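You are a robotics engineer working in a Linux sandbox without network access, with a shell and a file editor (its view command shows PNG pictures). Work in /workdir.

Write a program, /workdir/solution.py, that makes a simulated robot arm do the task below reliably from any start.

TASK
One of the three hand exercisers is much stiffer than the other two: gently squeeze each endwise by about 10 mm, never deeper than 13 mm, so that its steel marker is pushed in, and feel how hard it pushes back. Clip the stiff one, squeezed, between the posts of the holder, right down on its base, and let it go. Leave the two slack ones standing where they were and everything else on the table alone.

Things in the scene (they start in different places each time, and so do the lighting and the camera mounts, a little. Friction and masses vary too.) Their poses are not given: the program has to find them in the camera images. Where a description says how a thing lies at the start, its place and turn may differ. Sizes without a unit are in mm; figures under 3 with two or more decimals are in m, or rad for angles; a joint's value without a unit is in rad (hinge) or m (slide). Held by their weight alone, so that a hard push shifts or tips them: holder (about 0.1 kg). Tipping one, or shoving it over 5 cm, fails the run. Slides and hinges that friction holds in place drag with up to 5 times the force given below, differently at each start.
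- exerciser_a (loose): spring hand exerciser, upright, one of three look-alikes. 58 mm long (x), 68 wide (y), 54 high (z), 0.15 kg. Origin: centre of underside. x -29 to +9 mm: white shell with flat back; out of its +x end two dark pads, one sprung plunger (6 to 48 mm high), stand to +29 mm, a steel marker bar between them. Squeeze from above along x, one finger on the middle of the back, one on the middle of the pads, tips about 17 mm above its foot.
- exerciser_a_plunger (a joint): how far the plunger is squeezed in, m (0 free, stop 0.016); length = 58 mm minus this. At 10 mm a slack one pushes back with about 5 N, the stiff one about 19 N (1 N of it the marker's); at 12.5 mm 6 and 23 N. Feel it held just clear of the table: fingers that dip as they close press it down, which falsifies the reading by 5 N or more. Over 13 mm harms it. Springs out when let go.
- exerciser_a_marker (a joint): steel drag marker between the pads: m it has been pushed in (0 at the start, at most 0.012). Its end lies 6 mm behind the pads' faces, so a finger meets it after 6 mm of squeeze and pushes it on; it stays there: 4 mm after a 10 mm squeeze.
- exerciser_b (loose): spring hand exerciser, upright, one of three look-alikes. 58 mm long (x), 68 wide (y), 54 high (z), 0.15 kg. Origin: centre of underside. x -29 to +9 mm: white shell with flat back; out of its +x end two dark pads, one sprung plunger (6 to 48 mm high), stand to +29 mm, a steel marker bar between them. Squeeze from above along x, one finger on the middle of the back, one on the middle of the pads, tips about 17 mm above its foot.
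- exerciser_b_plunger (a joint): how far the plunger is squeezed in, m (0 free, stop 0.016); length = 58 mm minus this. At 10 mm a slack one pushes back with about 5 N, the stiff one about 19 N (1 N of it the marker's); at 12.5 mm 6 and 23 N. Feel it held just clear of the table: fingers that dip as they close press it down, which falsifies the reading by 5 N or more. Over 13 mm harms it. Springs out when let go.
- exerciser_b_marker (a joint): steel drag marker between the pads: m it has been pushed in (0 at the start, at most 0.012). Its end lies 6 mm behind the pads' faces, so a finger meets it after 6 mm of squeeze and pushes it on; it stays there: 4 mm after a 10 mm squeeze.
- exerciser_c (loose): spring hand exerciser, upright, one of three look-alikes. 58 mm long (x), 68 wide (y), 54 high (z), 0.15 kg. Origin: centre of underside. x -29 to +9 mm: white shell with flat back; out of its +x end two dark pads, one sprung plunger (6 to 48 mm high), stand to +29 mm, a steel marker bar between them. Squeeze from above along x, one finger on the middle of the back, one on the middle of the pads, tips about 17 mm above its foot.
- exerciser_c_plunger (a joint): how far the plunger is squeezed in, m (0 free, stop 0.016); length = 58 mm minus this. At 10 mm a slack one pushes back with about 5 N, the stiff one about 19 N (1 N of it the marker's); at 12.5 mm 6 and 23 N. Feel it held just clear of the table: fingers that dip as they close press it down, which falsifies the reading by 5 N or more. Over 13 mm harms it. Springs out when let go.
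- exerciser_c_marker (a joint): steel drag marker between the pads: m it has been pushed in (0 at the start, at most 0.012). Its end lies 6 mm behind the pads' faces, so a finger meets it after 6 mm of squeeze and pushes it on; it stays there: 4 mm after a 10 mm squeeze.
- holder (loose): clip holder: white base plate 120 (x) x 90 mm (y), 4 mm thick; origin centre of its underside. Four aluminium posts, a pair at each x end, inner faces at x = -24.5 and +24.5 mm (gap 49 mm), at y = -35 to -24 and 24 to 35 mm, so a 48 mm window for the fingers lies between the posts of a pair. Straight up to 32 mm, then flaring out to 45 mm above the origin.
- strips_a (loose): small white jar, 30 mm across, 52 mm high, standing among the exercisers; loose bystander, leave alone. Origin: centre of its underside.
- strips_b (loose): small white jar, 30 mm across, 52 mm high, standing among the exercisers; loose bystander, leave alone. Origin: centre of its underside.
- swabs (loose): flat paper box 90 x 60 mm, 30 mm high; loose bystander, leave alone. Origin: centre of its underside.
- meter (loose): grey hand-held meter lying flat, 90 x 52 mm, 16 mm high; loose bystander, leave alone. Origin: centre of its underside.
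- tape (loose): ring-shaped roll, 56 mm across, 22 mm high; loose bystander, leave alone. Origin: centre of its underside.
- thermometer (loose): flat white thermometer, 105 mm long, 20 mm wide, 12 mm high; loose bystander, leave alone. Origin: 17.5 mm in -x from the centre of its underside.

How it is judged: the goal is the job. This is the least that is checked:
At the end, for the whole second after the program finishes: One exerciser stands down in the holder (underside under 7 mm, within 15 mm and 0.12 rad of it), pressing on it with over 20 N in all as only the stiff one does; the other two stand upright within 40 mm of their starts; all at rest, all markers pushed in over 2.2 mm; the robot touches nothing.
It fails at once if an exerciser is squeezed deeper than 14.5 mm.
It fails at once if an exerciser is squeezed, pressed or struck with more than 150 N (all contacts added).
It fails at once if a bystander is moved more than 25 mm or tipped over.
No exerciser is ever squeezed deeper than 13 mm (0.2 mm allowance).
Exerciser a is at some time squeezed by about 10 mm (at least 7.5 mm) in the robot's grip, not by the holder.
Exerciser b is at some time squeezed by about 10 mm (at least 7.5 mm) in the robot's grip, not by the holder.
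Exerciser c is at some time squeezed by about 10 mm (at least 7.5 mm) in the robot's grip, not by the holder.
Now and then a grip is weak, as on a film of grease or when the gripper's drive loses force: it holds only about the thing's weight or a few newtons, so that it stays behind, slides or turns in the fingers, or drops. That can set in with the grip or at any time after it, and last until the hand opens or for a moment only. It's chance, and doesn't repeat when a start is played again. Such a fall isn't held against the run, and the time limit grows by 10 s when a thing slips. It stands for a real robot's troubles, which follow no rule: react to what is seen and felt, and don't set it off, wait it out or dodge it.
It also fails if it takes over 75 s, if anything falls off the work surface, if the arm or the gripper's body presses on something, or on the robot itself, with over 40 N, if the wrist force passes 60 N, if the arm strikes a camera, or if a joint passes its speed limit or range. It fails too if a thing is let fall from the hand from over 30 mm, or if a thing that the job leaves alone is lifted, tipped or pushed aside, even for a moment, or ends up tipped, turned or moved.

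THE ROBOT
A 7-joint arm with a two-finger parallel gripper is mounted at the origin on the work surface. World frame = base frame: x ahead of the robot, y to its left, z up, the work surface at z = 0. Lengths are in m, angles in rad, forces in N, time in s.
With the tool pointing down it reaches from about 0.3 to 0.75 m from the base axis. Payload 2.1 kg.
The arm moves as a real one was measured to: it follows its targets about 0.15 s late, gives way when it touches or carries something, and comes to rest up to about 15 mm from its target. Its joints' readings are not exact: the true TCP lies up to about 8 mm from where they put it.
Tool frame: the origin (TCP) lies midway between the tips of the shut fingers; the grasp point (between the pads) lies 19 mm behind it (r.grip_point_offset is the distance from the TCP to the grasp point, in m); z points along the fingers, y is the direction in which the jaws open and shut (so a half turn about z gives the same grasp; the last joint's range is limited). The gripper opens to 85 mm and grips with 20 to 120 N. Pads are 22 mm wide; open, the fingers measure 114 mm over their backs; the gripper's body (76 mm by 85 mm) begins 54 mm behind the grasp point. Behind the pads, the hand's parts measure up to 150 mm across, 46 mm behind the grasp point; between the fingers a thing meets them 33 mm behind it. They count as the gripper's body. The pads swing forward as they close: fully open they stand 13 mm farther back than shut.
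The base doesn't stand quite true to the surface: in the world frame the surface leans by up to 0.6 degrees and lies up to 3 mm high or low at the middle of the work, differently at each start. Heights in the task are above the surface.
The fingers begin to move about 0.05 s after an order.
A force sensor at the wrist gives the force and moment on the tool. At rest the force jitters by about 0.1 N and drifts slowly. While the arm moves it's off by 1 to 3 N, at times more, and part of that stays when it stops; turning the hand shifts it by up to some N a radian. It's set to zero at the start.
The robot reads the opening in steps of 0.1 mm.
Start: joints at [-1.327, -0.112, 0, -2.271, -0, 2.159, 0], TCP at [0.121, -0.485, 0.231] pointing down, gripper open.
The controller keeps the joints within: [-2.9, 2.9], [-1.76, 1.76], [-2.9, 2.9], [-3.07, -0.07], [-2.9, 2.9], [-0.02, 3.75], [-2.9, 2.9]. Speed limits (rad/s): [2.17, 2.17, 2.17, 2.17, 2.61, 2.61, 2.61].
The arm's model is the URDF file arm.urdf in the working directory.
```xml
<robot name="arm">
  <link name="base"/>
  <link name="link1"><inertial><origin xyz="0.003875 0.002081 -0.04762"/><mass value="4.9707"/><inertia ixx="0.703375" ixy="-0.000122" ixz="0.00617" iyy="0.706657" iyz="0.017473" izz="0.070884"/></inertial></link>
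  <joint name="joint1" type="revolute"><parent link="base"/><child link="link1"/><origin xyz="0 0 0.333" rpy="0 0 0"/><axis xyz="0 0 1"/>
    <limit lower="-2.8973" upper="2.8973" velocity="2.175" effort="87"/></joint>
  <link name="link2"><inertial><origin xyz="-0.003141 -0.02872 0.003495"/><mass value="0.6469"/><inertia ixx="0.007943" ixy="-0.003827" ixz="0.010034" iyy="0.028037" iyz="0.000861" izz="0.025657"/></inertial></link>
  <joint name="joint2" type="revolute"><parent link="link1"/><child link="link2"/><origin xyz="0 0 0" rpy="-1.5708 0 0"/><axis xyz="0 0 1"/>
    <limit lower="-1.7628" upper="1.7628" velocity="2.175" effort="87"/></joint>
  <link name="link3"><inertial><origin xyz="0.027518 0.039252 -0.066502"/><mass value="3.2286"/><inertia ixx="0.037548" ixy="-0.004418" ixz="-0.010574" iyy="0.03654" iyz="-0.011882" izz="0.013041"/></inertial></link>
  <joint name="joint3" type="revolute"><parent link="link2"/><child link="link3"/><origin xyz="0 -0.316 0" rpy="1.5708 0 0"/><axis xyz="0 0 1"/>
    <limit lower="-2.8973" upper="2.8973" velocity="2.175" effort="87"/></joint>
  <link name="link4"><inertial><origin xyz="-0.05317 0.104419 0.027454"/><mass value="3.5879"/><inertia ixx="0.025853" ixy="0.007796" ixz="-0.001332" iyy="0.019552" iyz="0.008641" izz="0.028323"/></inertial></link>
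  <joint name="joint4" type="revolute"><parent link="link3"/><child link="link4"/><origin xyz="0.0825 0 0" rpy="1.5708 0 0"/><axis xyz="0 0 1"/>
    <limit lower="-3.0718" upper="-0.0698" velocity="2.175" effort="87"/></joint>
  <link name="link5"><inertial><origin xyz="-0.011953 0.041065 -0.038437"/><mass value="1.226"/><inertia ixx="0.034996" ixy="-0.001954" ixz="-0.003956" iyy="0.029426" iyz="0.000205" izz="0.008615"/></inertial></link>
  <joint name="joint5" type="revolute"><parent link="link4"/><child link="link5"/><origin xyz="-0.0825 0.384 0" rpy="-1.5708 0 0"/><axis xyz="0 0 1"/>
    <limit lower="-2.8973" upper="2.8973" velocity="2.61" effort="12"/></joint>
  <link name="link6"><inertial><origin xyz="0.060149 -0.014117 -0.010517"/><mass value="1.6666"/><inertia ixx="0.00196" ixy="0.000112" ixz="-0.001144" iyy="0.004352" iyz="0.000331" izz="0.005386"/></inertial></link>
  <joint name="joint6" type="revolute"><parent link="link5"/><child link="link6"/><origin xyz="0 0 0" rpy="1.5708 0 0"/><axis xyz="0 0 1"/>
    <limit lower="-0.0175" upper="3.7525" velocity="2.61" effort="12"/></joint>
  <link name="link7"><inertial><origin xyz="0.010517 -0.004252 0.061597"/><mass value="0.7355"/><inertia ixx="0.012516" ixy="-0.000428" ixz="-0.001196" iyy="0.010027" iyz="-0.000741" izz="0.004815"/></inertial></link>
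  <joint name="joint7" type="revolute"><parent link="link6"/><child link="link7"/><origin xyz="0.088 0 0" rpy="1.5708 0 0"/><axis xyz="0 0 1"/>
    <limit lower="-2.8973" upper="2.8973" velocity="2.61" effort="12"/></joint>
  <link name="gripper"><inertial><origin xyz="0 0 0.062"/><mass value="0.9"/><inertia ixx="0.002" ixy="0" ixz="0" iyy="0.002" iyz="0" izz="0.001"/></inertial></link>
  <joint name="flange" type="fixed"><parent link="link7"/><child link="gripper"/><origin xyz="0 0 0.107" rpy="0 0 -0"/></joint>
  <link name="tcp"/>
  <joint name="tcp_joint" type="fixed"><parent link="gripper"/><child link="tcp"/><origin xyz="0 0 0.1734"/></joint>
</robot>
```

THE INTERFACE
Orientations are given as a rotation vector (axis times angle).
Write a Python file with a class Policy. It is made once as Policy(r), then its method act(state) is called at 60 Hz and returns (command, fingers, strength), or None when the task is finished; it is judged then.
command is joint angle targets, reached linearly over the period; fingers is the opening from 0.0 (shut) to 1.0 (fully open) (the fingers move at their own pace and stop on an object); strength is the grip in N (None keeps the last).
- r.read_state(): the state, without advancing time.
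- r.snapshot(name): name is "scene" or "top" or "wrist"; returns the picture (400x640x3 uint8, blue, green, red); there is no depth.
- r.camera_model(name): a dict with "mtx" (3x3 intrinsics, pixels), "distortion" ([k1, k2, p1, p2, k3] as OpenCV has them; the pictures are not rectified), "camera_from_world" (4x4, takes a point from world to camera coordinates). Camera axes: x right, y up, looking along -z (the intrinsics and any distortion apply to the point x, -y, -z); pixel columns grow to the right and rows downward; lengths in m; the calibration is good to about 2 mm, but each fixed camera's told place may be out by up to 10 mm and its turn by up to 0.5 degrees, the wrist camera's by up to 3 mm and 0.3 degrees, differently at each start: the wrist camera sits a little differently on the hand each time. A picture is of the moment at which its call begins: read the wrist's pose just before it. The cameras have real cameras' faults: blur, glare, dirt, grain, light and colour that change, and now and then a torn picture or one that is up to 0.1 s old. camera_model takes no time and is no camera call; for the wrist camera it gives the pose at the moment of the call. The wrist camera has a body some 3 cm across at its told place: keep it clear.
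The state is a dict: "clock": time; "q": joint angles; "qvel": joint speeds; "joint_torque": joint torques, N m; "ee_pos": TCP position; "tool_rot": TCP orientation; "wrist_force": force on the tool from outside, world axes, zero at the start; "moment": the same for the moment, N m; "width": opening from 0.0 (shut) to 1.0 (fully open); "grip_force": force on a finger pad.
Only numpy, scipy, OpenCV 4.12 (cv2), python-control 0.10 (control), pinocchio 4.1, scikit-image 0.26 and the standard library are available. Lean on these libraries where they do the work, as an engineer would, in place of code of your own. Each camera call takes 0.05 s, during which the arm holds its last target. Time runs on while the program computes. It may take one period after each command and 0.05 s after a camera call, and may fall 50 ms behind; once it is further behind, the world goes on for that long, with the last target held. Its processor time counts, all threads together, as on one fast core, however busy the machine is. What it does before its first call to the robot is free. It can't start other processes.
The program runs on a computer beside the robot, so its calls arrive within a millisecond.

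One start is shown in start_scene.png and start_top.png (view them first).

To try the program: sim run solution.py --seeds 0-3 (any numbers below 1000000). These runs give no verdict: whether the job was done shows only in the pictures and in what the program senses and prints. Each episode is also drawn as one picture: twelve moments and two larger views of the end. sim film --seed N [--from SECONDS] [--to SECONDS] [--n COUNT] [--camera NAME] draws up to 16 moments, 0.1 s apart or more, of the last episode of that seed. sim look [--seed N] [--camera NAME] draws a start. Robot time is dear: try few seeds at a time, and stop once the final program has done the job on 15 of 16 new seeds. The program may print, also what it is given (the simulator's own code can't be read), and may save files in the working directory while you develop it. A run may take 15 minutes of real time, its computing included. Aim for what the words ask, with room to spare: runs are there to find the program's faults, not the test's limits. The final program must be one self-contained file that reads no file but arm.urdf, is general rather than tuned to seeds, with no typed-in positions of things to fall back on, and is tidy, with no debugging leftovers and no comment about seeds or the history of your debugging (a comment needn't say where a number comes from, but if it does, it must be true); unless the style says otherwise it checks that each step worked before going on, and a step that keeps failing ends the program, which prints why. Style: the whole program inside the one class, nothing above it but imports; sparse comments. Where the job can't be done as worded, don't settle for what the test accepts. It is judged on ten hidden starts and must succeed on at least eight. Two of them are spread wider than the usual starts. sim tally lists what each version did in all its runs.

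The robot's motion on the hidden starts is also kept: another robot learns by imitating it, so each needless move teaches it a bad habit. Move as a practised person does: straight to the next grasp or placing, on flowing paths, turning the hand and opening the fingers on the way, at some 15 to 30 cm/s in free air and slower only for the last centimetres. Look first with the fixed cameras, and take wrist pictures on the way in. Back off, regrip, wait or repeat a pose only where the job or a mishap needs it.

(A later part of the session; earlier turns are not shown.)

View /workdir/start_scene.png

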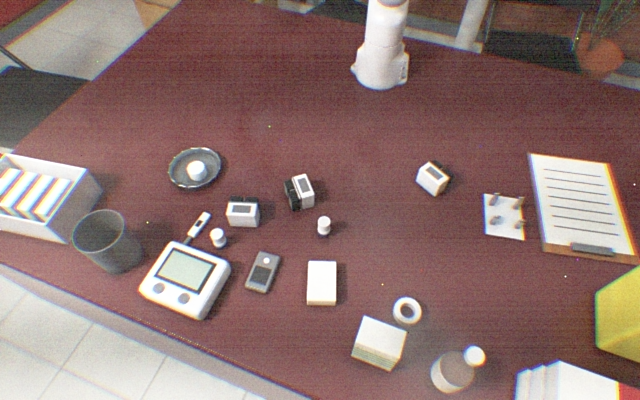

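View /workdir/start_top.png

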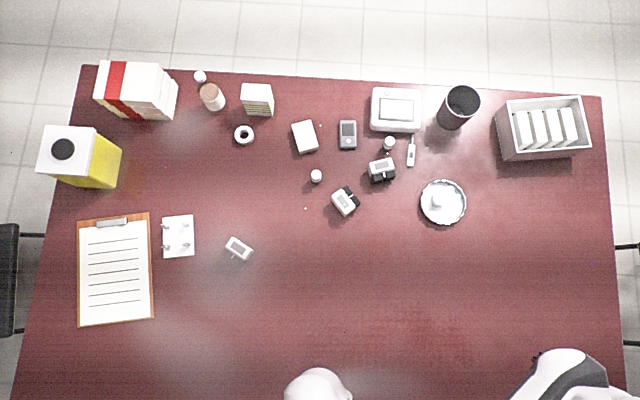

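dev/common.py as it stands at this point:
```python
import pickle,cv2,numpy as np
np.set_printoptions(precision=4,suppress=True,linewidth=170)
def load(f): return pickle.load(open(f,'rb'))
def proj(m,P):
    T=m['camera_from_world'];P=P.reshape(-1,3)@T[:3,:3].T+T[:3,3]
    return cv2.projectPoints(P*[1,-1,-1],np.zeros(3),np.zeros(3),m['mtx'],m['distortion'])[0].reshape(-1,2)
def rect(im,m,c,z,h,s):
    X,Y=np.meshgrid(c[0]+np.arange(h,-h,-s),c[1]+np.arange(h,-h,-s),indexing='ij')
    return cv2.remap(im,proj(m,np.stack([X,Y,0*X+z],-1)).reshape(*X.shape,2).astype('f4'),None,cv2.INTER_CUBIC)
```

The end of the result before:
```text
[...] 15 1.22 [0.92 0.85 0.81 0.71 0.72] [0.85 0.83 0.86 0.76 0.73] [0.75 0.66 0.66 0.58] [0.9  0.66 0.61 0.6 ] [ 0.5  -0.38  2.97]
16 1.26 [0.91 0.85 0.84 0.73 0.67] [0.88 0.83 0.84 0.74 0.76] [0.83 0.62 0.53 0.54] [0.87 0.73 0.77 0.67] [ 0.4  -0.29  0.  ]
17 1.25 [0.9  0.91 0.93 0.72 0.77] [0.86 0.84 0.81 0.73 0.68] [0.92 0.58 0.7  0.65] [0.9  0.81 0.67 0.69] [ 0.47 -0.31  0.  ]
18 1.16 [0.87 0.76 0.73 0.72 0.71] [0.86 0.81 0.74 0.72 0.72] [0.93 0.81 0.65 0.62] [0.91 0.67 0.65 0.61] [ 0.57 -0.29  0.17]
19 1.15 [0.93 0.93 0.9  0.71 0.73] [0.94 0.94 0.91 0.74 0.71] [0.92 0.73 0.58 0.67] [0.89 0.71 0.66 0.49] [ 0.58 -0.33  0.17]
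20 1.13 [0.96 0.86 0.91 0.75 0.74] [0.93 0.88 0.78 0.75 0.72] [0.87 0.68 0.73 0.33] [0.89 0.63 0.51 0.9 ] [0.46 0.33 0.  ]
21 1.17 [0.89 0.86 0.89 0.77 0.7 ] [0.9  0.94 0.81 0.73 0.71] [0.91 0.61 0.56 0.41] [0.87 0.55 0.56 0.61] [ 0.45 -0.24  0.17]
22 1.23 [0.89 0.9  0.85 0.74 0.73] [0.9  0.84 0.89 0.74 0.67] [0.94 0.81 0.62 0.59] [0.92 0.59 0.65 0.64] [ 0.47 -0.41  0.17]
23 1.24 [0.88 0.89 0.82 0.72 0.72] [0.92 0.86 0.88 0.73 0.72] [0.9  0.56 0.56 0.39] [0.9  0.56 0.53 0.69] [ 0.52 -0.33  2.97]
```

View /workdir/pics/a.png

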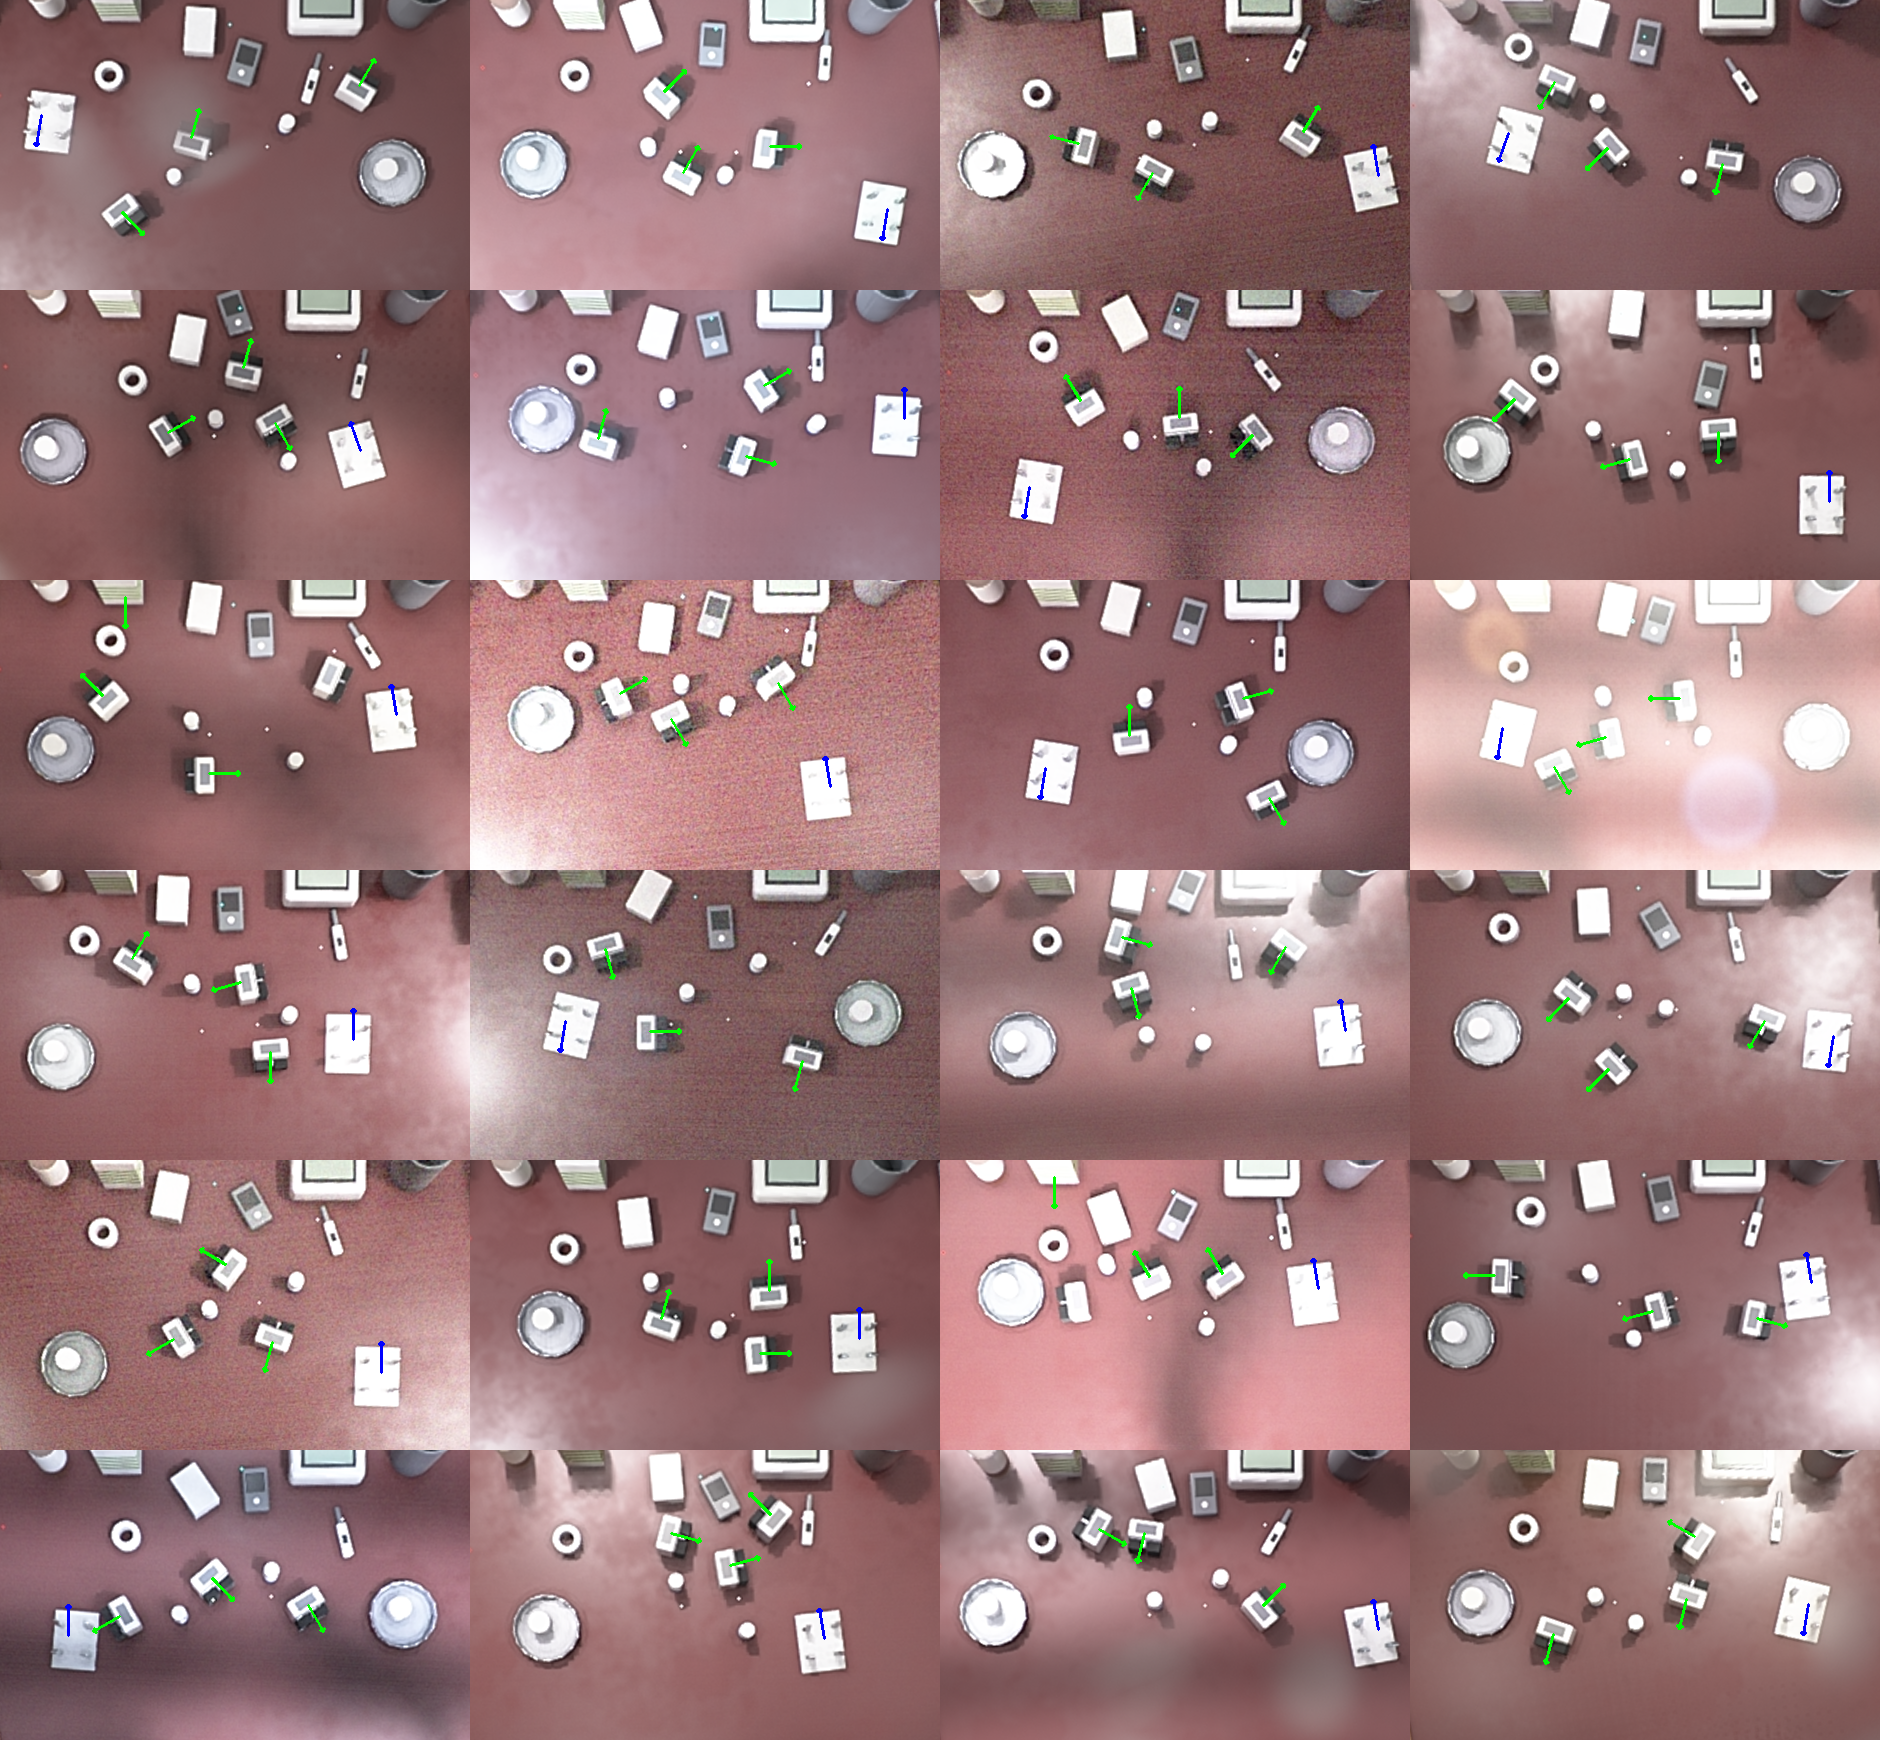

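```bash
cd /workdir; cat > dev/probe.py <<'E'
import numpy as np, pickle, pinocchio as pin
from scipy.spatial.transform import Rotation as R
class Policy:
    def __init__(s,r):
        s.m=pin.buildModelFromUrdf('arm.urdf');s.d=s.m.createData();s.f=s.m.getFrameId('tcp')
        s.r=r;s.g=s.run();s.log=[];s.pics=[];s.w=1.;s.F=40;s.q=None
    def rot(s,y): return R.from_euler('z',y).as_matrix()@np.diag([1.,-1,-1])
    def ik(s,p,y,q):
        for _ in range(3):
            J=pin.computeFrameJacobian(s.m,s.d,q,s.f,pin.LOCAL_WORLD_ALIGNED);pin.framesForwardKinematics(s.m,s.d,q);M=s.d.oMf[s.f]
            e=np.r_[p-M.translation,pin.log3(s.rot(y)@M.rotation.T)];i=[0,1,3,4,5,6]
            q=q.copy();q[i]+=np.linalg.solve(J[:,i],e)
        return q
    def act(s,st):
        s.st=st
        if s.q is None: s.q=st['q'].copy();s.q[2]=0;s.p=np.r_[st['ee_pos'],-1.327]
        try: next(s.g)
        except StopIteration:
            pickle.dump((s.log,s.pics),open('data/probe.pkl','wb'));return None
        s.q=s.ik(s.p[:3],s.p[3],s.q);s.log.append(dict(st,qc=s.q,pc=s.p.copy(),wc=s.w))
        return s.q,s.w,s.F
    def go(s,p,T,wait=.6):
        a=s.p.copy();n=int(T*60)
        for i in range(1,n+1):
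            u=i/n;s.p=a+(np.array(p)-a)*u**3*(10-15*u+6*u*u);yield
        for i in range(int(wait*60)): yield
    def pic(s):
        st=s.r.read_state();m=s.r.camera_model('wrist');s.pics.append((st,m,s.r.snapshot('wrist')))
    def run(s):
        for p,T in (([.408,-.36,.15,-1.75],1.6),([.408,-.36,.10,-1.75],.6),([.408,-.36,.06,-1.75],.6),([.54,-.133,.16,-.07],1.6),([.54,-.133,.11,-.07],.6),([.54,-.133,.07,-.07],.6)):
            yield from s.go(p,T);s.pic()
        for w in (.85,.68,.56,.55,.54,1):
            s.w=w
            for i in range(30): yield
            if w in(.85,.56): s.pic()
        for k in range(5):
            yield from s.go(s.p+[.002,0,0,0],.1,.3)
        for k in range(5):
            yield from s.go(s.p+[0,.002,0,0],.1,.3)
        for k in range(5):
            yield from s.go(s.p+[0,0,.002,0],.1,.3)
E
sim run dev/probe.py --seeds 1; python3 - <<'E'
import sys;sys.path.insert(0,'dev')
from common import *
L,P=load('data/probe.pkl')
cv2.imwrite('pics/a.png',np.vstack([np.hstack([p[2] for p in P[i:i+2]]) for i in range(0,8,2)]))
for l in L[::9]: print('%.2f'%l['clock'],(l['pc'][:3]*1e3).round(1),((l['ee_pos']-l['pc'][:3])*1e3).round(1),((l['q']-l['qc'])*1e3).round(1),'%.1f %.1f'%(l['wc']*85,l['width']*85),l['wrist_force'].round(1))
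import matplotlib
E
```

View /workdir/pics/a.png

```text
seed 1: ran (19.9 s)
  peaks (forces smoothed over 0.04 s; joint_speed as a share of its limit): {'wrist_N': 1.67, 'joint_speed': 0.51}
seed 1 drawn, picture: /workdir/pics/film_25_1.png
1 run
0.00 [ 120.7 -485.1  230.3] [-0. -0.  0.] [-0.   1.4 -0.   2.   0.  -2.5 -0. ] 85.0 85.0 [0. 0. 0.]
0.15 [ 123.4 -483.9  229.5] [-2.8 -1.2  0.7] [ -5.9   2.   -0.    4.7   0.   -4.7 -10. ] 85.0 85.0 [0.  0.1 0.1]
0.30 [ 136.9 -478.1  225.8] [-15.8  -6.5   3.9] [-34.1   4.2  -0.   16.2   0.  -15.2 -58.8] 85.0 85.0 [-0.9 -0.2  0.4]
0.45 [ 164.4 -466.1  218.1] [-33.9 -13.    8.4] [ -73.7    3.7    0.6   29.8    0.   -36.5 -136.1] 85.0 85.0 [-2.2 -0.4  0.6]
0.60 [ 204.7 -448.5  206.8] [-46.3 -17.   12.7] [-106.    -6.3    6.    33.     0.   -59.  -195.3] 85.0 85.0 [-1.2  0.   0.3]
0.75 [ 253.1 -427.5  193.3] [-52.8 -19.4  15.3] [-125.4  -27.7   12.5   16.4    0.   -64.6 -231.5] 85.0 85.0 [-0.3  0.4 -2.7]
0.90 [ 303.1 -405.7  179.3] [-54.1 -18.5  16.2] [-126.7  -53.3   16.3  -12.5    0.   -58.7 -239.1] 85.0 85.0 [-0.8  0.2 -0. ]
1.05 [ 347.7 -386.3  166.9] [-49.7 -13.4  14. ] [-109.7  -72.5   17.7  -45.7    0.   -39.2 -215.7] 85.0 85.0 [-1.9 -0.6  1.4]
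1.20 [ 381.3 -371.6  157.5] [-40.   -5.8  10.1] [ -81.1  -75.3   17.9  -64.8    0.   -18.4 -168.6] 85.0 85.0 [-0.4  0.2 -1.1]
1.35 [ 400.9 -363.1  152. ] [-25.6   0.    6.3] [ -51.   -56.1   17.9  -54.     0.    -8.8 -111.2] 85.0 85.0 [-0.4 -0.1  0.4]
1.50 [ 407.6 -360.2  150.1] [-11.6   4.3   1.2] [-26.7 -26.9  17.9 -30.4   0.   -6.  -58.6] 85.0 85.0 [-0.4 -0.3 -0.5]
1.65 [ 408. -360.  150.] [-4.5  5.  -1.9] [-16.2  -7.6  17.1 -13.1   0.   -6.  -29.8] 85.0 85.0 [-1.1  0.4 -0.4]
1.80 [ 408. -360.  150.] [-4.7  2.9 -1.9] [-15.9  -4.9  13.7  -9.5   0.   -6.  -25.9] 85.0 85.0 [-1.8 -0.6  0.4]
1.95 [ 408. -360.  150.] [-5.   2.3 -1.7] [-15.9  -4.9  12.6  -9.2   0.   -6.  -25.4] 85.0 85.0 [-1.4 -0.4 -0.3]
2.10 [ 408. -360.  150.] [-5.   2.3 -1.7] [-15.9  -4.9  12.6  -9.2   0.   -6.  -25. ] 85.0 85.0 [-1.5 -0.5  0.4]
2.30 [ 408.  -360.   149.4] [-5.   2.3 -1.2] [-15.9  -5.8  12.6  -8.8   0.   -7.4 -24.9] 85.0 85.0 [-1.4 -0.4 -0.2]
2.45 [ 408.  -360.   137.4] [-5.   2.3 10.8] [-15.9 -25.8  12.6  -0.1   0.  -36.2 -24.8] 85.0 85.0 [-1.6 -0.6  0.3]
2.60 [ 408.  -360.   114.9] [-5.3  2.6 27.5] [-15.9 -54.5  12.6  12.1   0.  -81.5 -24.7] 85.0 85.0 [-1.7 -0.1  1.6]
2.75 [ 408.  -360.   101.1] [-5.6  3.1 19.3] [-15.9 -41.3  12.6   6.8   0.  -67.3 -24.7] 85.0 85.0 [-1.4 -0.9  1.4]
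2.90 [ 408. -360.  100.] [-5.1  2.8 -1.5] [-15.9   1.   12.6   2.8   0.  -24.6 -24.7] 85.0 85.0 [-1.9 -0.3 -1.5]
3.05 [ 408. -360.  100.] [-4.2  2.  -5.9] [-15.9  11.1  12.6   3.    0.  -12.1 -24.7] 85.0 85.0 [-1.5 -0.8 -0.3]
3.20 [ 408. -360.  100.] [-3.3  1.2 -4.6] [-15.9   9.8  12.6   4.4   0.  -11.9 -24.7] 85.0 85.0 [-1.1 -0.3 -0.1]
3.35 [ 408. -360.  100.] [-3.3  1.2 -4.5] [-15.9   9.7  12.6   4.5   0.  -11.9 -24.7] 85.0 85.0 [-1.5 -0.8  0.1]
3.55 [ 408.  -360.    99.5] [-3.3  1.2 -4.1] [-15.9   8.8  12.6   4.6   0.  -13.  -24.7] 85.0 85.0 [-1.2 -0.2  0. ]
3.70 [ 408.  -360.    89.9] [-3.3  1.2  5.6] [-15.9 -10.2  12.6   7.8   0.  -35.2 -24.7] 85.0 85.0 [-1.3 -0.5 -0.1]
3.85 [ 408.  -360.    71.9] [-3.7  1.5 21.2] [-15.9 -43.   12.6  10.2   0.  -71.2 -24.7] 85.0 85.0 [-0.9 -0.2  0.6]
4.00 [ 408.  -360.    60.9] [-5.1  2.9 16.6] [-15.9 -38.9  12.6   1.8   0.  -60.5 -24.7] 85.0 85.0 [-2.  -0.1 -0.6]
4.15 [ 408. -360.   60.] [-5.3  3.2 -0.5] [-15.9  -3.   12.6  -0.1   0.  -24.4 -24.7] 85.0 85.0 [-1.  -0.9 -0.8]
4.30 [ 408. -360.   60.] [-4.7  2.7 -4.8] [-15.9   7.   12.6   0.1   0.  -12.2 -24.7] 85.0 85.0 [-1.4 -0.4 -0.1]
4.45 [ 408. -360.   60.] [-3.6  1.8 -3.9] [-15.9   7.   12.6   2.5   0.  -12.  -24.7] 85.0 85.0 [-1.8 -0.7 -0.2]
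4.60 [ 408. -360.   60.] [-3.6  1.8 -3.8] [-15.9   7.   12.6   2.6   0.  -12.  -24.7] 85.0 85.0 [-1.4 -0.7 -0.5]
4.80 [ 408.1 -359.8   60.1] [-3.7  1.6 -3.9] [-16.2   7.2  12.6   2.7   0.  -11.9 -23.9] 85.0 85.0 [-1.5 -0.4 -0.2]
4.95 [ 410.6 -355.4   62. ] [-6.2 -2.7 -5.8] [-25.2  13.6  12.6   6.1   0.   -8.9  -0.5] 85.0 85.0 [-1.8 -1.1 -0.3]
5.10 [ 418.9 -341.2   68.3] [-11.8 -14.2 -11.8] [-48.   32.8  12.6  15.7   0.    1.4  74.7] 85.0 85.0 [-2.1 -0.7 -0.6]
5.25 [ 433.7 -315.8   79.5] [-14.7 -28.9 -18.7] [-72.9  57.5  12.6  27.5   0.   22.1 169.9] 85.0 85.0 [-2.  -0.4 -2.6]
5.40 [ 453.8 -281.3   94.7] [-13.5 -42.1 -23.9] [-92.7  74.2  12.9  29.8   0.   53.2 247.6] 85.0 85.0 [-1.5 -2.4 -1.6]
5.55 [ 476.6 -242.1  112. ] [-13.5 -46.3 -26.3] [-102.6   71.2   14.4   14.5    0.    71.5  298.4] 85.0 85.0 [ 1.8 -0.9  0.8]
5.70 [ 499.  -203.4  129. ] [-13.2 -42.8 -24.3] [-99.   50.   16.1 -10.8   0.   79.3 313.4] 85.0 85.0 [ 0.3  0.4 -1.4]
5.85 [ 518.1 -170.6  143.4] [-12.9 -33.3 -20.4] [-83.1  21.   16.8 -40.1   0.   84.2 288.7] 85.0 85.0 [ 1.4  2.9 -0.2]
6.00 [ 531.5 -147.6  153.5] [ -9.  -21.6 -14.4] [-59.8   1.9  16.8 -47.9   0.   76.4 228.7] 85.0 85.0 [0.3 2.2 1.4]
6.15 [ 538.3 -135.9  158.7] [-2.9 -9.8 -8.9] [-35.9  -2.8  16.8 -37.3   0.   61.2 148.3] 85.0 85.0 [2.5 5.5 0.3]
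6.30 [ 540. -133.  160.] [ 1.6 -0.8 -4.5] [-18.1  -3.3  16.8 -24.6   0.   46.3  73.1] 85.0 85.0 [ 2.1  5.2 -0.3]
6.45 [ 540. -133.  160.] [ 2.6  1.3 -3.1] [-13.9  -3.3  16.6 -19.9   0.   39.8  32.7] 85.0 85.0 [ 1.7  4.8 -0. ]
6.60 [ 540. -133.  160.] [ 2.  -0.  -3.2] [-13.9  -3.3  14.2 -19.9   0.   38.7  19.9] 85.0 85.0 [ 1.8  4.8 -0.2]
6.75 [ 540. -133.  160.] [ 1.9 -0.1 -3.2] [-13.8  -3.3  14.  -19.8   0.   38.6  17.4] 85.0 85.0 [1.8 4.9 0.1]
6.90 [ 540. -133.  160.] [ 1.9 -0.1 -3.2] [-13.8  -3.3  14.  -19.9   0.   38.6  16.9] 85.0 85.0 [1.6 4.8 0.1]
7.10 [ 540.  -133.   157.3] [ 1.9 -0.1 -0.5] [-13.9  -7.4  14.  -17.6   0.   32.2  16.8] 85.0 85.0 [1.8 4.8 0.1]
7.25 [ 540.  -133.   140.2] [ 1.8 -0.1 16.1] [-13.9 -33.8  14.   -4.7   0.   -8.1  16.8] 85.0 85.0 [1.5 4.7 0.8]
7.40 [ 540.  -133.   118.5] [-2.2  1.  27. ] [-13.8 -52.9  14.    6.6   0.  -58.2  16.8] 85.0 85.0 [1.2 3.9 1.3]
7.55 [ 540.  -133.   110.1] [-5.7  1.9 12. ] [-13.8 -26.6  14.    3.2   0.  -47.8  16.7] 85.0 85.0 [ 0.7  3.7 -0.4]
7.70 [ 540. -133.  110.] [-4.7  1.8 -4.4] [-13.9   7.2  14.    2.3   0.  -16.3  16.5] 85.0 85.0 [ 1.6  4.2 -1.1]
7.85 [ 540. -133.  110.] [-3.6  1.5 -5.1] [-13.9   9.6  14.    3.1   0.  -11.5  16.5] 85.0 85.0 [1.3 5.  0.2]
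8.00 [ 540. -133.  110.] [-3.1  1.4 -4.4] [-13.8   8.9  14.    3.7   0.  -11.5  16.5] 85.0 85.0 [1.8 4.6 0.4]
8.15 [ 540. -133.  110.] [-3.1  1.4 -4.4] [-13.9   8.9  14.    3.7   0.  -11.5  16.5] 85.0 85.0 [1.7 4.5 0.4]
8.35 [ 540.  -133.   107.9] [-3.1  1.4 -2.3] [-13.8   4.9  14.    4.7   0.  -16.4  16.5] 85.0 85.0 [1.7 4.4 0.2]
8.50 [ 540.  -133.    94.1] [-3.1  1.4 11.4] [-13.8 -20.8  14.    9.9   0.  -47.4  16.5] 85.0 85.0 [2.  4.6 0.5]
8.65 [ 540.  -133.    76.8] [-4.   1.6 22.6] [-13.8 -45.4  14.    9.3   0.  -72.3  16.5] 85.0 85.0 [1.2 4.8 1.2]
8.80 [ 540.  -133.    70.1] [-5.7  2.2 10.4] [-13.9 -25.4  14.    0.7   0.  -46.2  16.5] 85.0 85.0 [ 1.5  4.2 -0.6]
8.95 [ 540. -133.   70.] [-5.2  2.1 -3.6] [-13.8   4.3  14.    0.4   0.  -16.4  16.4] 85.0 85.0 [ 1.2  4.7 -1.7]
9.10 [ 540. -133.   70.] [-4.   1.9 -4.3] [-13.8   7.   14.    1.3   0.  -11.5  16.4] 85.0 85.0 [ 1.5  4.4 -0.1]
9.25 [ 540. -133.   70.] [-3.5  1.7 -3.9] [-13.8   7.   14.    2.4   0.  -11.5  16.4] 85.0 85.0 [1.8 4.7 0.1]
9.40 [ 540. -133.   70.] [-3.5  1.7 -3.9] [-13.8   7.   14.    2.4   0.  -11.5  16.4] 85.0 85.0 [ 1.6  4.6 -0. ]
9.60 [ 540. -133.   70.] [-3.5  1.7 -3.9] [-13.8   7.   14.    2.4   0.  -11.5  16.4] 72.2 79.4 [1.7 4.6 0.2]
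9.75 [ 540. -133.   70.] [-3.5  1.7 -3.9] [-13.9   7.   14.    2.4   0.  -11.5  16.4] 72.2 72.3 [1.6 4.5 0.3]
9.90 [ 540. -133.   70.] [-3.5  1.7 -3.9] [-13.8   7.   14.    2.4   0.  -11.5  16.4] 72.2 72.3 [1.5 4.5 0.2]
10.10 [ 540. -133.   70.] [-3.5  1.7 -3.9] [-13.8   7.   14.    2.4   0.  -11.5  16.4] 57.8 72.3 [ 1.4  4.7 -0. ]
10.25 [ 540. -133.   70.] [-3.5  1.7 -3.9] [-13.8   7.   14.    2.4   0.  -11.5  16.4] 57.8 57.8 [1.5 4.4 0.1]
10.40 [ 540. -133.   70.] [-3.5  1.7 -3.9] [-13.9   7.   14.    2.4   0.  -11.5  16.4] 57.8 57.8 [1.6 4.8 0.1]
10.55 [ 540. -133.   70.] [-3.5  1.7 -3.9] [-13.9   7.   14.    2.4   0.  -11.5  16.4] 47.6 57.8 [1.7 4.6 0.2]
10.70 [ 540. -133.   70.] [-3.5  1.7 -3.9] [-13.9   7.   14.    2.4   0.  -11.5  16.4] 47.6 47.8 [1.6 4.6 0.3]
10.85 [ 540. -133.   70.] [-3.5  1.7 -3.9] [-13.9   7.   14.    2.4   0.  -11.5  16.4] 47.6 47.6 [1.5 4.7 0.1]
11.00 [ 540. -133.   70.] [-3.5  1.7 -3.9] [-13.9   7.   14.    2.4   0.  -11.5  16.4] 47.6 47.6 [1.6 4.4 0.1]
11.20 [ 540. -133.   70.] [-3.5  1.7 -3.9] [-13.9   7.   14.    2.4   0.  -11.5  16.4] 46.8 46.7 [1.8 4.6 0.1]
11.35 [ 540. -133.   70.] [-3.5  1.7 -3.9] [-13.8   7.   14.    2.4   0.  -11.5  16.4] 46.8 46.7 [ 1.8  4.5 -0.1]
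11.50 [ 540. -133.   70.] [-3.5  1.7 -3.9] [-13.8   7.   14.    2.4   0.  -11.5  16.4] 46.8 46.7 [1.7 4.6 0.1]
11.65 [ 540. -133.   70.] [-3.5  1.7 -3.9] [-13.8   7.   14.    2.4   0.  -11.5  16.4] 45.9 46.7 [1.7 4.6 0.1]
11.80 [ 540. -133.   70.] [-3.5  1.7 -3.9] [-13.8   7.   14.    2.4   0.  -11.5  16.4] 45.9 45.8 [1.6 4.4 0.1]
11.95 [ 540. -133.   70.] [-3.5  1.7 -3.9] [-13.8   7.   14.    2.4   0.  -11.5  16.4] 45.9 45.8 [1.5 4.4 0.2]
12.10 [ 540. -133.   70.] [-3.5  1.7 -3.9] [-13.8   7.   14.    2.4   0.  -11.5  16.4] 85.0 45.8 [ 1.7  4.6 -0. ]
12.25 [ 540. -133.   70.] [-3.5  1.7 -3.9] [-13.8   7.   14.    2.4   0.  -11.5  16.4] 85.0 59.0 [1.8 4.6 0.1]
12.40 [ 540. -133.   70.] [-3.5  1.7 -3.9] [-13.9   7.   14.    2.4   0.  -11.5  16.4] 85.0 79.6 [1.7 4.3 0.2]
12.55 [ 540. -133.   70.] [-3.5  1.7 -3.9] [-13.8   7.   14.    2.4   0.  -11.5  16.4] 85.0 85.0 [1.7 4.5 0.3]
12.70 [ 542. -133.   70.] [-5.5  1.7 -3.9] [-14.7   2.5  14.   -4.8   0.   -8.9  15.5] 85.0 85.0 [1.6 4.5 0.4]
12.85 [ 542. -133.   70.] [-4.5  1.5 -3.2] [-14.6   2.5  14.   -2.9   0.   -8.9  15.5] 85.0 85.0 [1.9 4.8 0.3]
13.00 [ 542.1 -133.    70. ] [-4.   1.4 -2.8] [-14.6   2.3  14.   -2.2   0.   -8.8  15.5] 85.0 85.0 [1.7 4.5 0. ]
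13.15 [ 544. -133.   70.] [-5.8  1.4 -2.8] [-15.3  -2.1  14.   -8.9   0.   -6.2  14.7] 85.0 85.0 [ 1.3  4.7 -0. ]
13.30 [ 544. -133.   70.] [-4.5  1.5 -1.9] [-14.6  -2.1  14.   -6.6   0.   -6.2  14.7] 85.0 85.0 [1.8 5.2 0.4]
13.45 [ 545.6 -133.    70. ] [-5.9  1.6 -1.8] [-15.1  -5.6  14.  -12.    0.   -4.   14. ] 85.0 85.0 [1.7 4.5 0.2]
13.60 [ 546. -133.   70.] [-5.8  1.6 -1.4] [-15.1  -6.6  14.  -12.6   0.   -3.5  13.8] 85.0 85.0 [ 1.5  4.4 -0. ]
13.75 [ 546. -133.   70.] [-4.7  1.6 -0.7] [-14.5  -6.6  14.  -10.7   0.   -3.5  13.8] 85.0 85.0 [1.7 4.8 0.1]
13.90 [ 548. -133.   70.] [-6.7  1.6 -0.7] [-15.3 -11.1  14.  -17.9   0.   -0.8  13. ] 85.0 85.0 [ 1.6  5.  -0.2]
14.05 [ 548. -133.   70.] [-5.6  1.6 -0. ] [-14.9 -10.9  14.  -15.9   0.   -0.8  13. ] 85.0 85.0 [1.8 4.6 0.3]
14.20 [ 548.1 -133.    70. ] [-5.1  1.7  0.2] [-14.5 -10.5  14.  -14.8   0.   -0.7  12.9] 85.0 85.0 [1.7 5.  0.1]
14.35 [ 550. -133.   70.] [-6.9  1.7  0. ] [-15.3 -14.3  14.  -21.4   0.    2.   12.1] 85.0 85.0 [1.2 4.7 0. ]
14.50 [ 550. -133.   70.] [-5.1  1.6  0.3] [-14.7 -11.6  14.  -16.7   0.    2.   12.1] 85.0 85.0 [ 1.2  5.3 -0.5]
14.65 [ 550.  -131.4   70. ] [-4.7  0.  -0.1] [-17.2  -8.9  14.  -13.7   0.    1.4   9.4] 85.0 85.0 [ 1.4  4.6 -0. ]
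14.80 [ 550. -131.   70.] [-4.6  0.2 -0.3] [-16.9  -8.3  14.  -13.3   0.    1.3   8.7] 85.0 85.0 [ 1.5  4.7 -0.2]
14.95 [ 550. -131.   70.] [-4.3  1.7 -0.3] [-14.2  -8.3  14.  -13.3   0.    1.3   8.7] 85.0 85.0 [ 1.2  5.  -0. ]
15.10 [ 550. -129.   70.] [-4.3 -0.2 -0.3] [-17.5  -7.3  13.9 -11.5   0.    0.7   5.3] 85.0 85.0 [1.3 4.5 0.1]
15.25 [ 550. -129.   70.] [-4.1  0.6 -0.3] [-15.8  -7.3  13.9 -11.5   0.    0.7   5.3] 85.0 85.0 [ 1.4  5.  -0.5]
15.40 [ 550.  -128.9   70. ] [-3.9  1.4 -0.3] [-14.4  -7.2  13.9 -11.5   0.    0.6   5.1] 85.0 85.0 [ 1.7  4.9 -0.2]
15.55 [ 550. -127.   70.] [-3.8 -0.5 -0.3] [-17.6  -6.2  13.9  -9.8   0.    0.    1.8] 85.0 85.0 [ 1.3  4.4 -0.2]
15.70 [ 550. -127.   70.] [-3.5  0.9 -0.3] [-15.2  -6.2  13.9  -9.8   0.    0.    1.8] 85.0 85.0 [ 1.2  4.3 -0.5]
15.85 [ 550.  -125.4   70. ] [-3.4 -0.3 -0.3] [-17.2  -5.4  13.9  -8.5   0.   -0.5  -0.9] 85.0 85.0 [1.3 4.8 0.1]
16.00 [ 550. -125.   70.] [-3.3 -0.3 -0.3] [-17.1  -5.2  13.9  -8.2   0.   -0.6  -1.6] 85.0 85.0 [ 1.2  4.1 -0.1]
16.15 [ 550. -125.   70.] [-3.1  1.  -0.3] [-14.8  -5.2  13.9  -8.2   0.   -0.6  -1.6] 85.0 85.0 [1.4 4.7 0. ]
16.30 [ 550. -123.   70.] [-3.  -0.9 -0.3] [-18.1  -4.1  13.9  -6.5   0.   -1.2  -5.1] 85.0 85.0 [ 1.2  4.6 -0. ]
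16.45 [ 550. -123.   70.] [-2.8 -0.  -0.3] [-16.3  -4.1  13.9  -6.5   0.   -1.2  -5.1] 85.0 85.0 [ 1.4  4.6 -0. ]
16.60 [ 550.  -123.    70.1] [-2.6  0.9 -0.3] [-14.7  -4.   13.9  -6.5   0.   -1.1  -5.1] 85.0 85.0 [ 1.3  4.7 -0. ]
16.75 [ 550. -123.   72.] [-2.6  0.8 -2.3] [-14.7  -0.1  13.9  -6.8   0.    3.1  -5.1] 85.0 85.0 [1.1 4.7 0.4]
16.90 [ 550. -123.   72.] [-2.6  0.8 -2.3] [-14.8  -0.1  13.9  -6.8   0.    3.1  -5.1] 85.0 85.0 [1.4 4.7 0.1]
17.05 [ 550.  -123.    73.6] [-2.6  0.8 -3.9] [-14.8   3.1  13.9  -7.1   0.    6.5  -5.1] 85.0 85.0 [1.2 4.6 0.2]
17.20 [ 550. -123.   74.] [-2.4  0.8 -4.1] [-14.8   3.9  13.9  -6.7   0.    7.4  -5.1] 85.0 85.0 [ 1.3  4.8 -0.2]
17.35 [ 550. -123.   74.] [-1.8  0.7 -3.7] [-14.8   3.9  13.9  -5.5   0.    7.4  -5.1] 85.0 85.0 [ 1.4  4.7 -0.3]
17.50 [ 550. -123.   76.] [-1.8  0.6 -5.7] [-14.8   7.9  13.9  -5.9   0.   11.8  -5.1] 85.0 85.0 [ 1.4  4.7 -0.1]
17.65 [ 550. -123.   76.] [-0.9  0.5 -5. ] [-14.8   7.9  13.9  -4.3   0.   11.8  -5.1] 85.0 85.0 [ 1.2  4.6 -0.1]
17.80 [ 550.  -123.    76.1] [-0.5  0.4 -4.8] [-14.8   8.   13.9  -3.4   0.   11.9  -5.1] 85.0 85.0 [ 1.1  5.  -0.2]
17.95 [ 550. -123.   78.] [-0.4  0.3 -6.6] [-14.7  11.8  13.9  -3.6   0.   16.1  -5.1] 85.0 85.0 [ 1.1  5.2 -0.3]
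18.10 [ 550. -123.   78.] [ 0.5  0.1 -5.7] [-14.8  11.   13.9  -2.4   0.   16.1  -5.1] 85.0 85.0 [1.7 4.9 0.1]
18.25 [ 550.  -123.    79.6] [ 0.6  0.1 -6.9] [-14.8  13.5  13.9  -2.7   0.   19.5  -5.1] 85.0 85.0 [1.6 4.5 0.2]
18.40 [ 550. -123.   80.] [ 0.9  0.  -6.9] [-14.8  13.6  13.9  -2.7   0.   20.5  -5.1] 85.0 85.0 [ 1.8  4.5 -0.2]
18.55 [ 550. -123.   80.] [ 1.5 -0.1 -5.5] [-14.7  11.2  13.9  -2.7   0.   20.5  -5.1] 85.0 85.0 [1.1 4.8 0.3]
```

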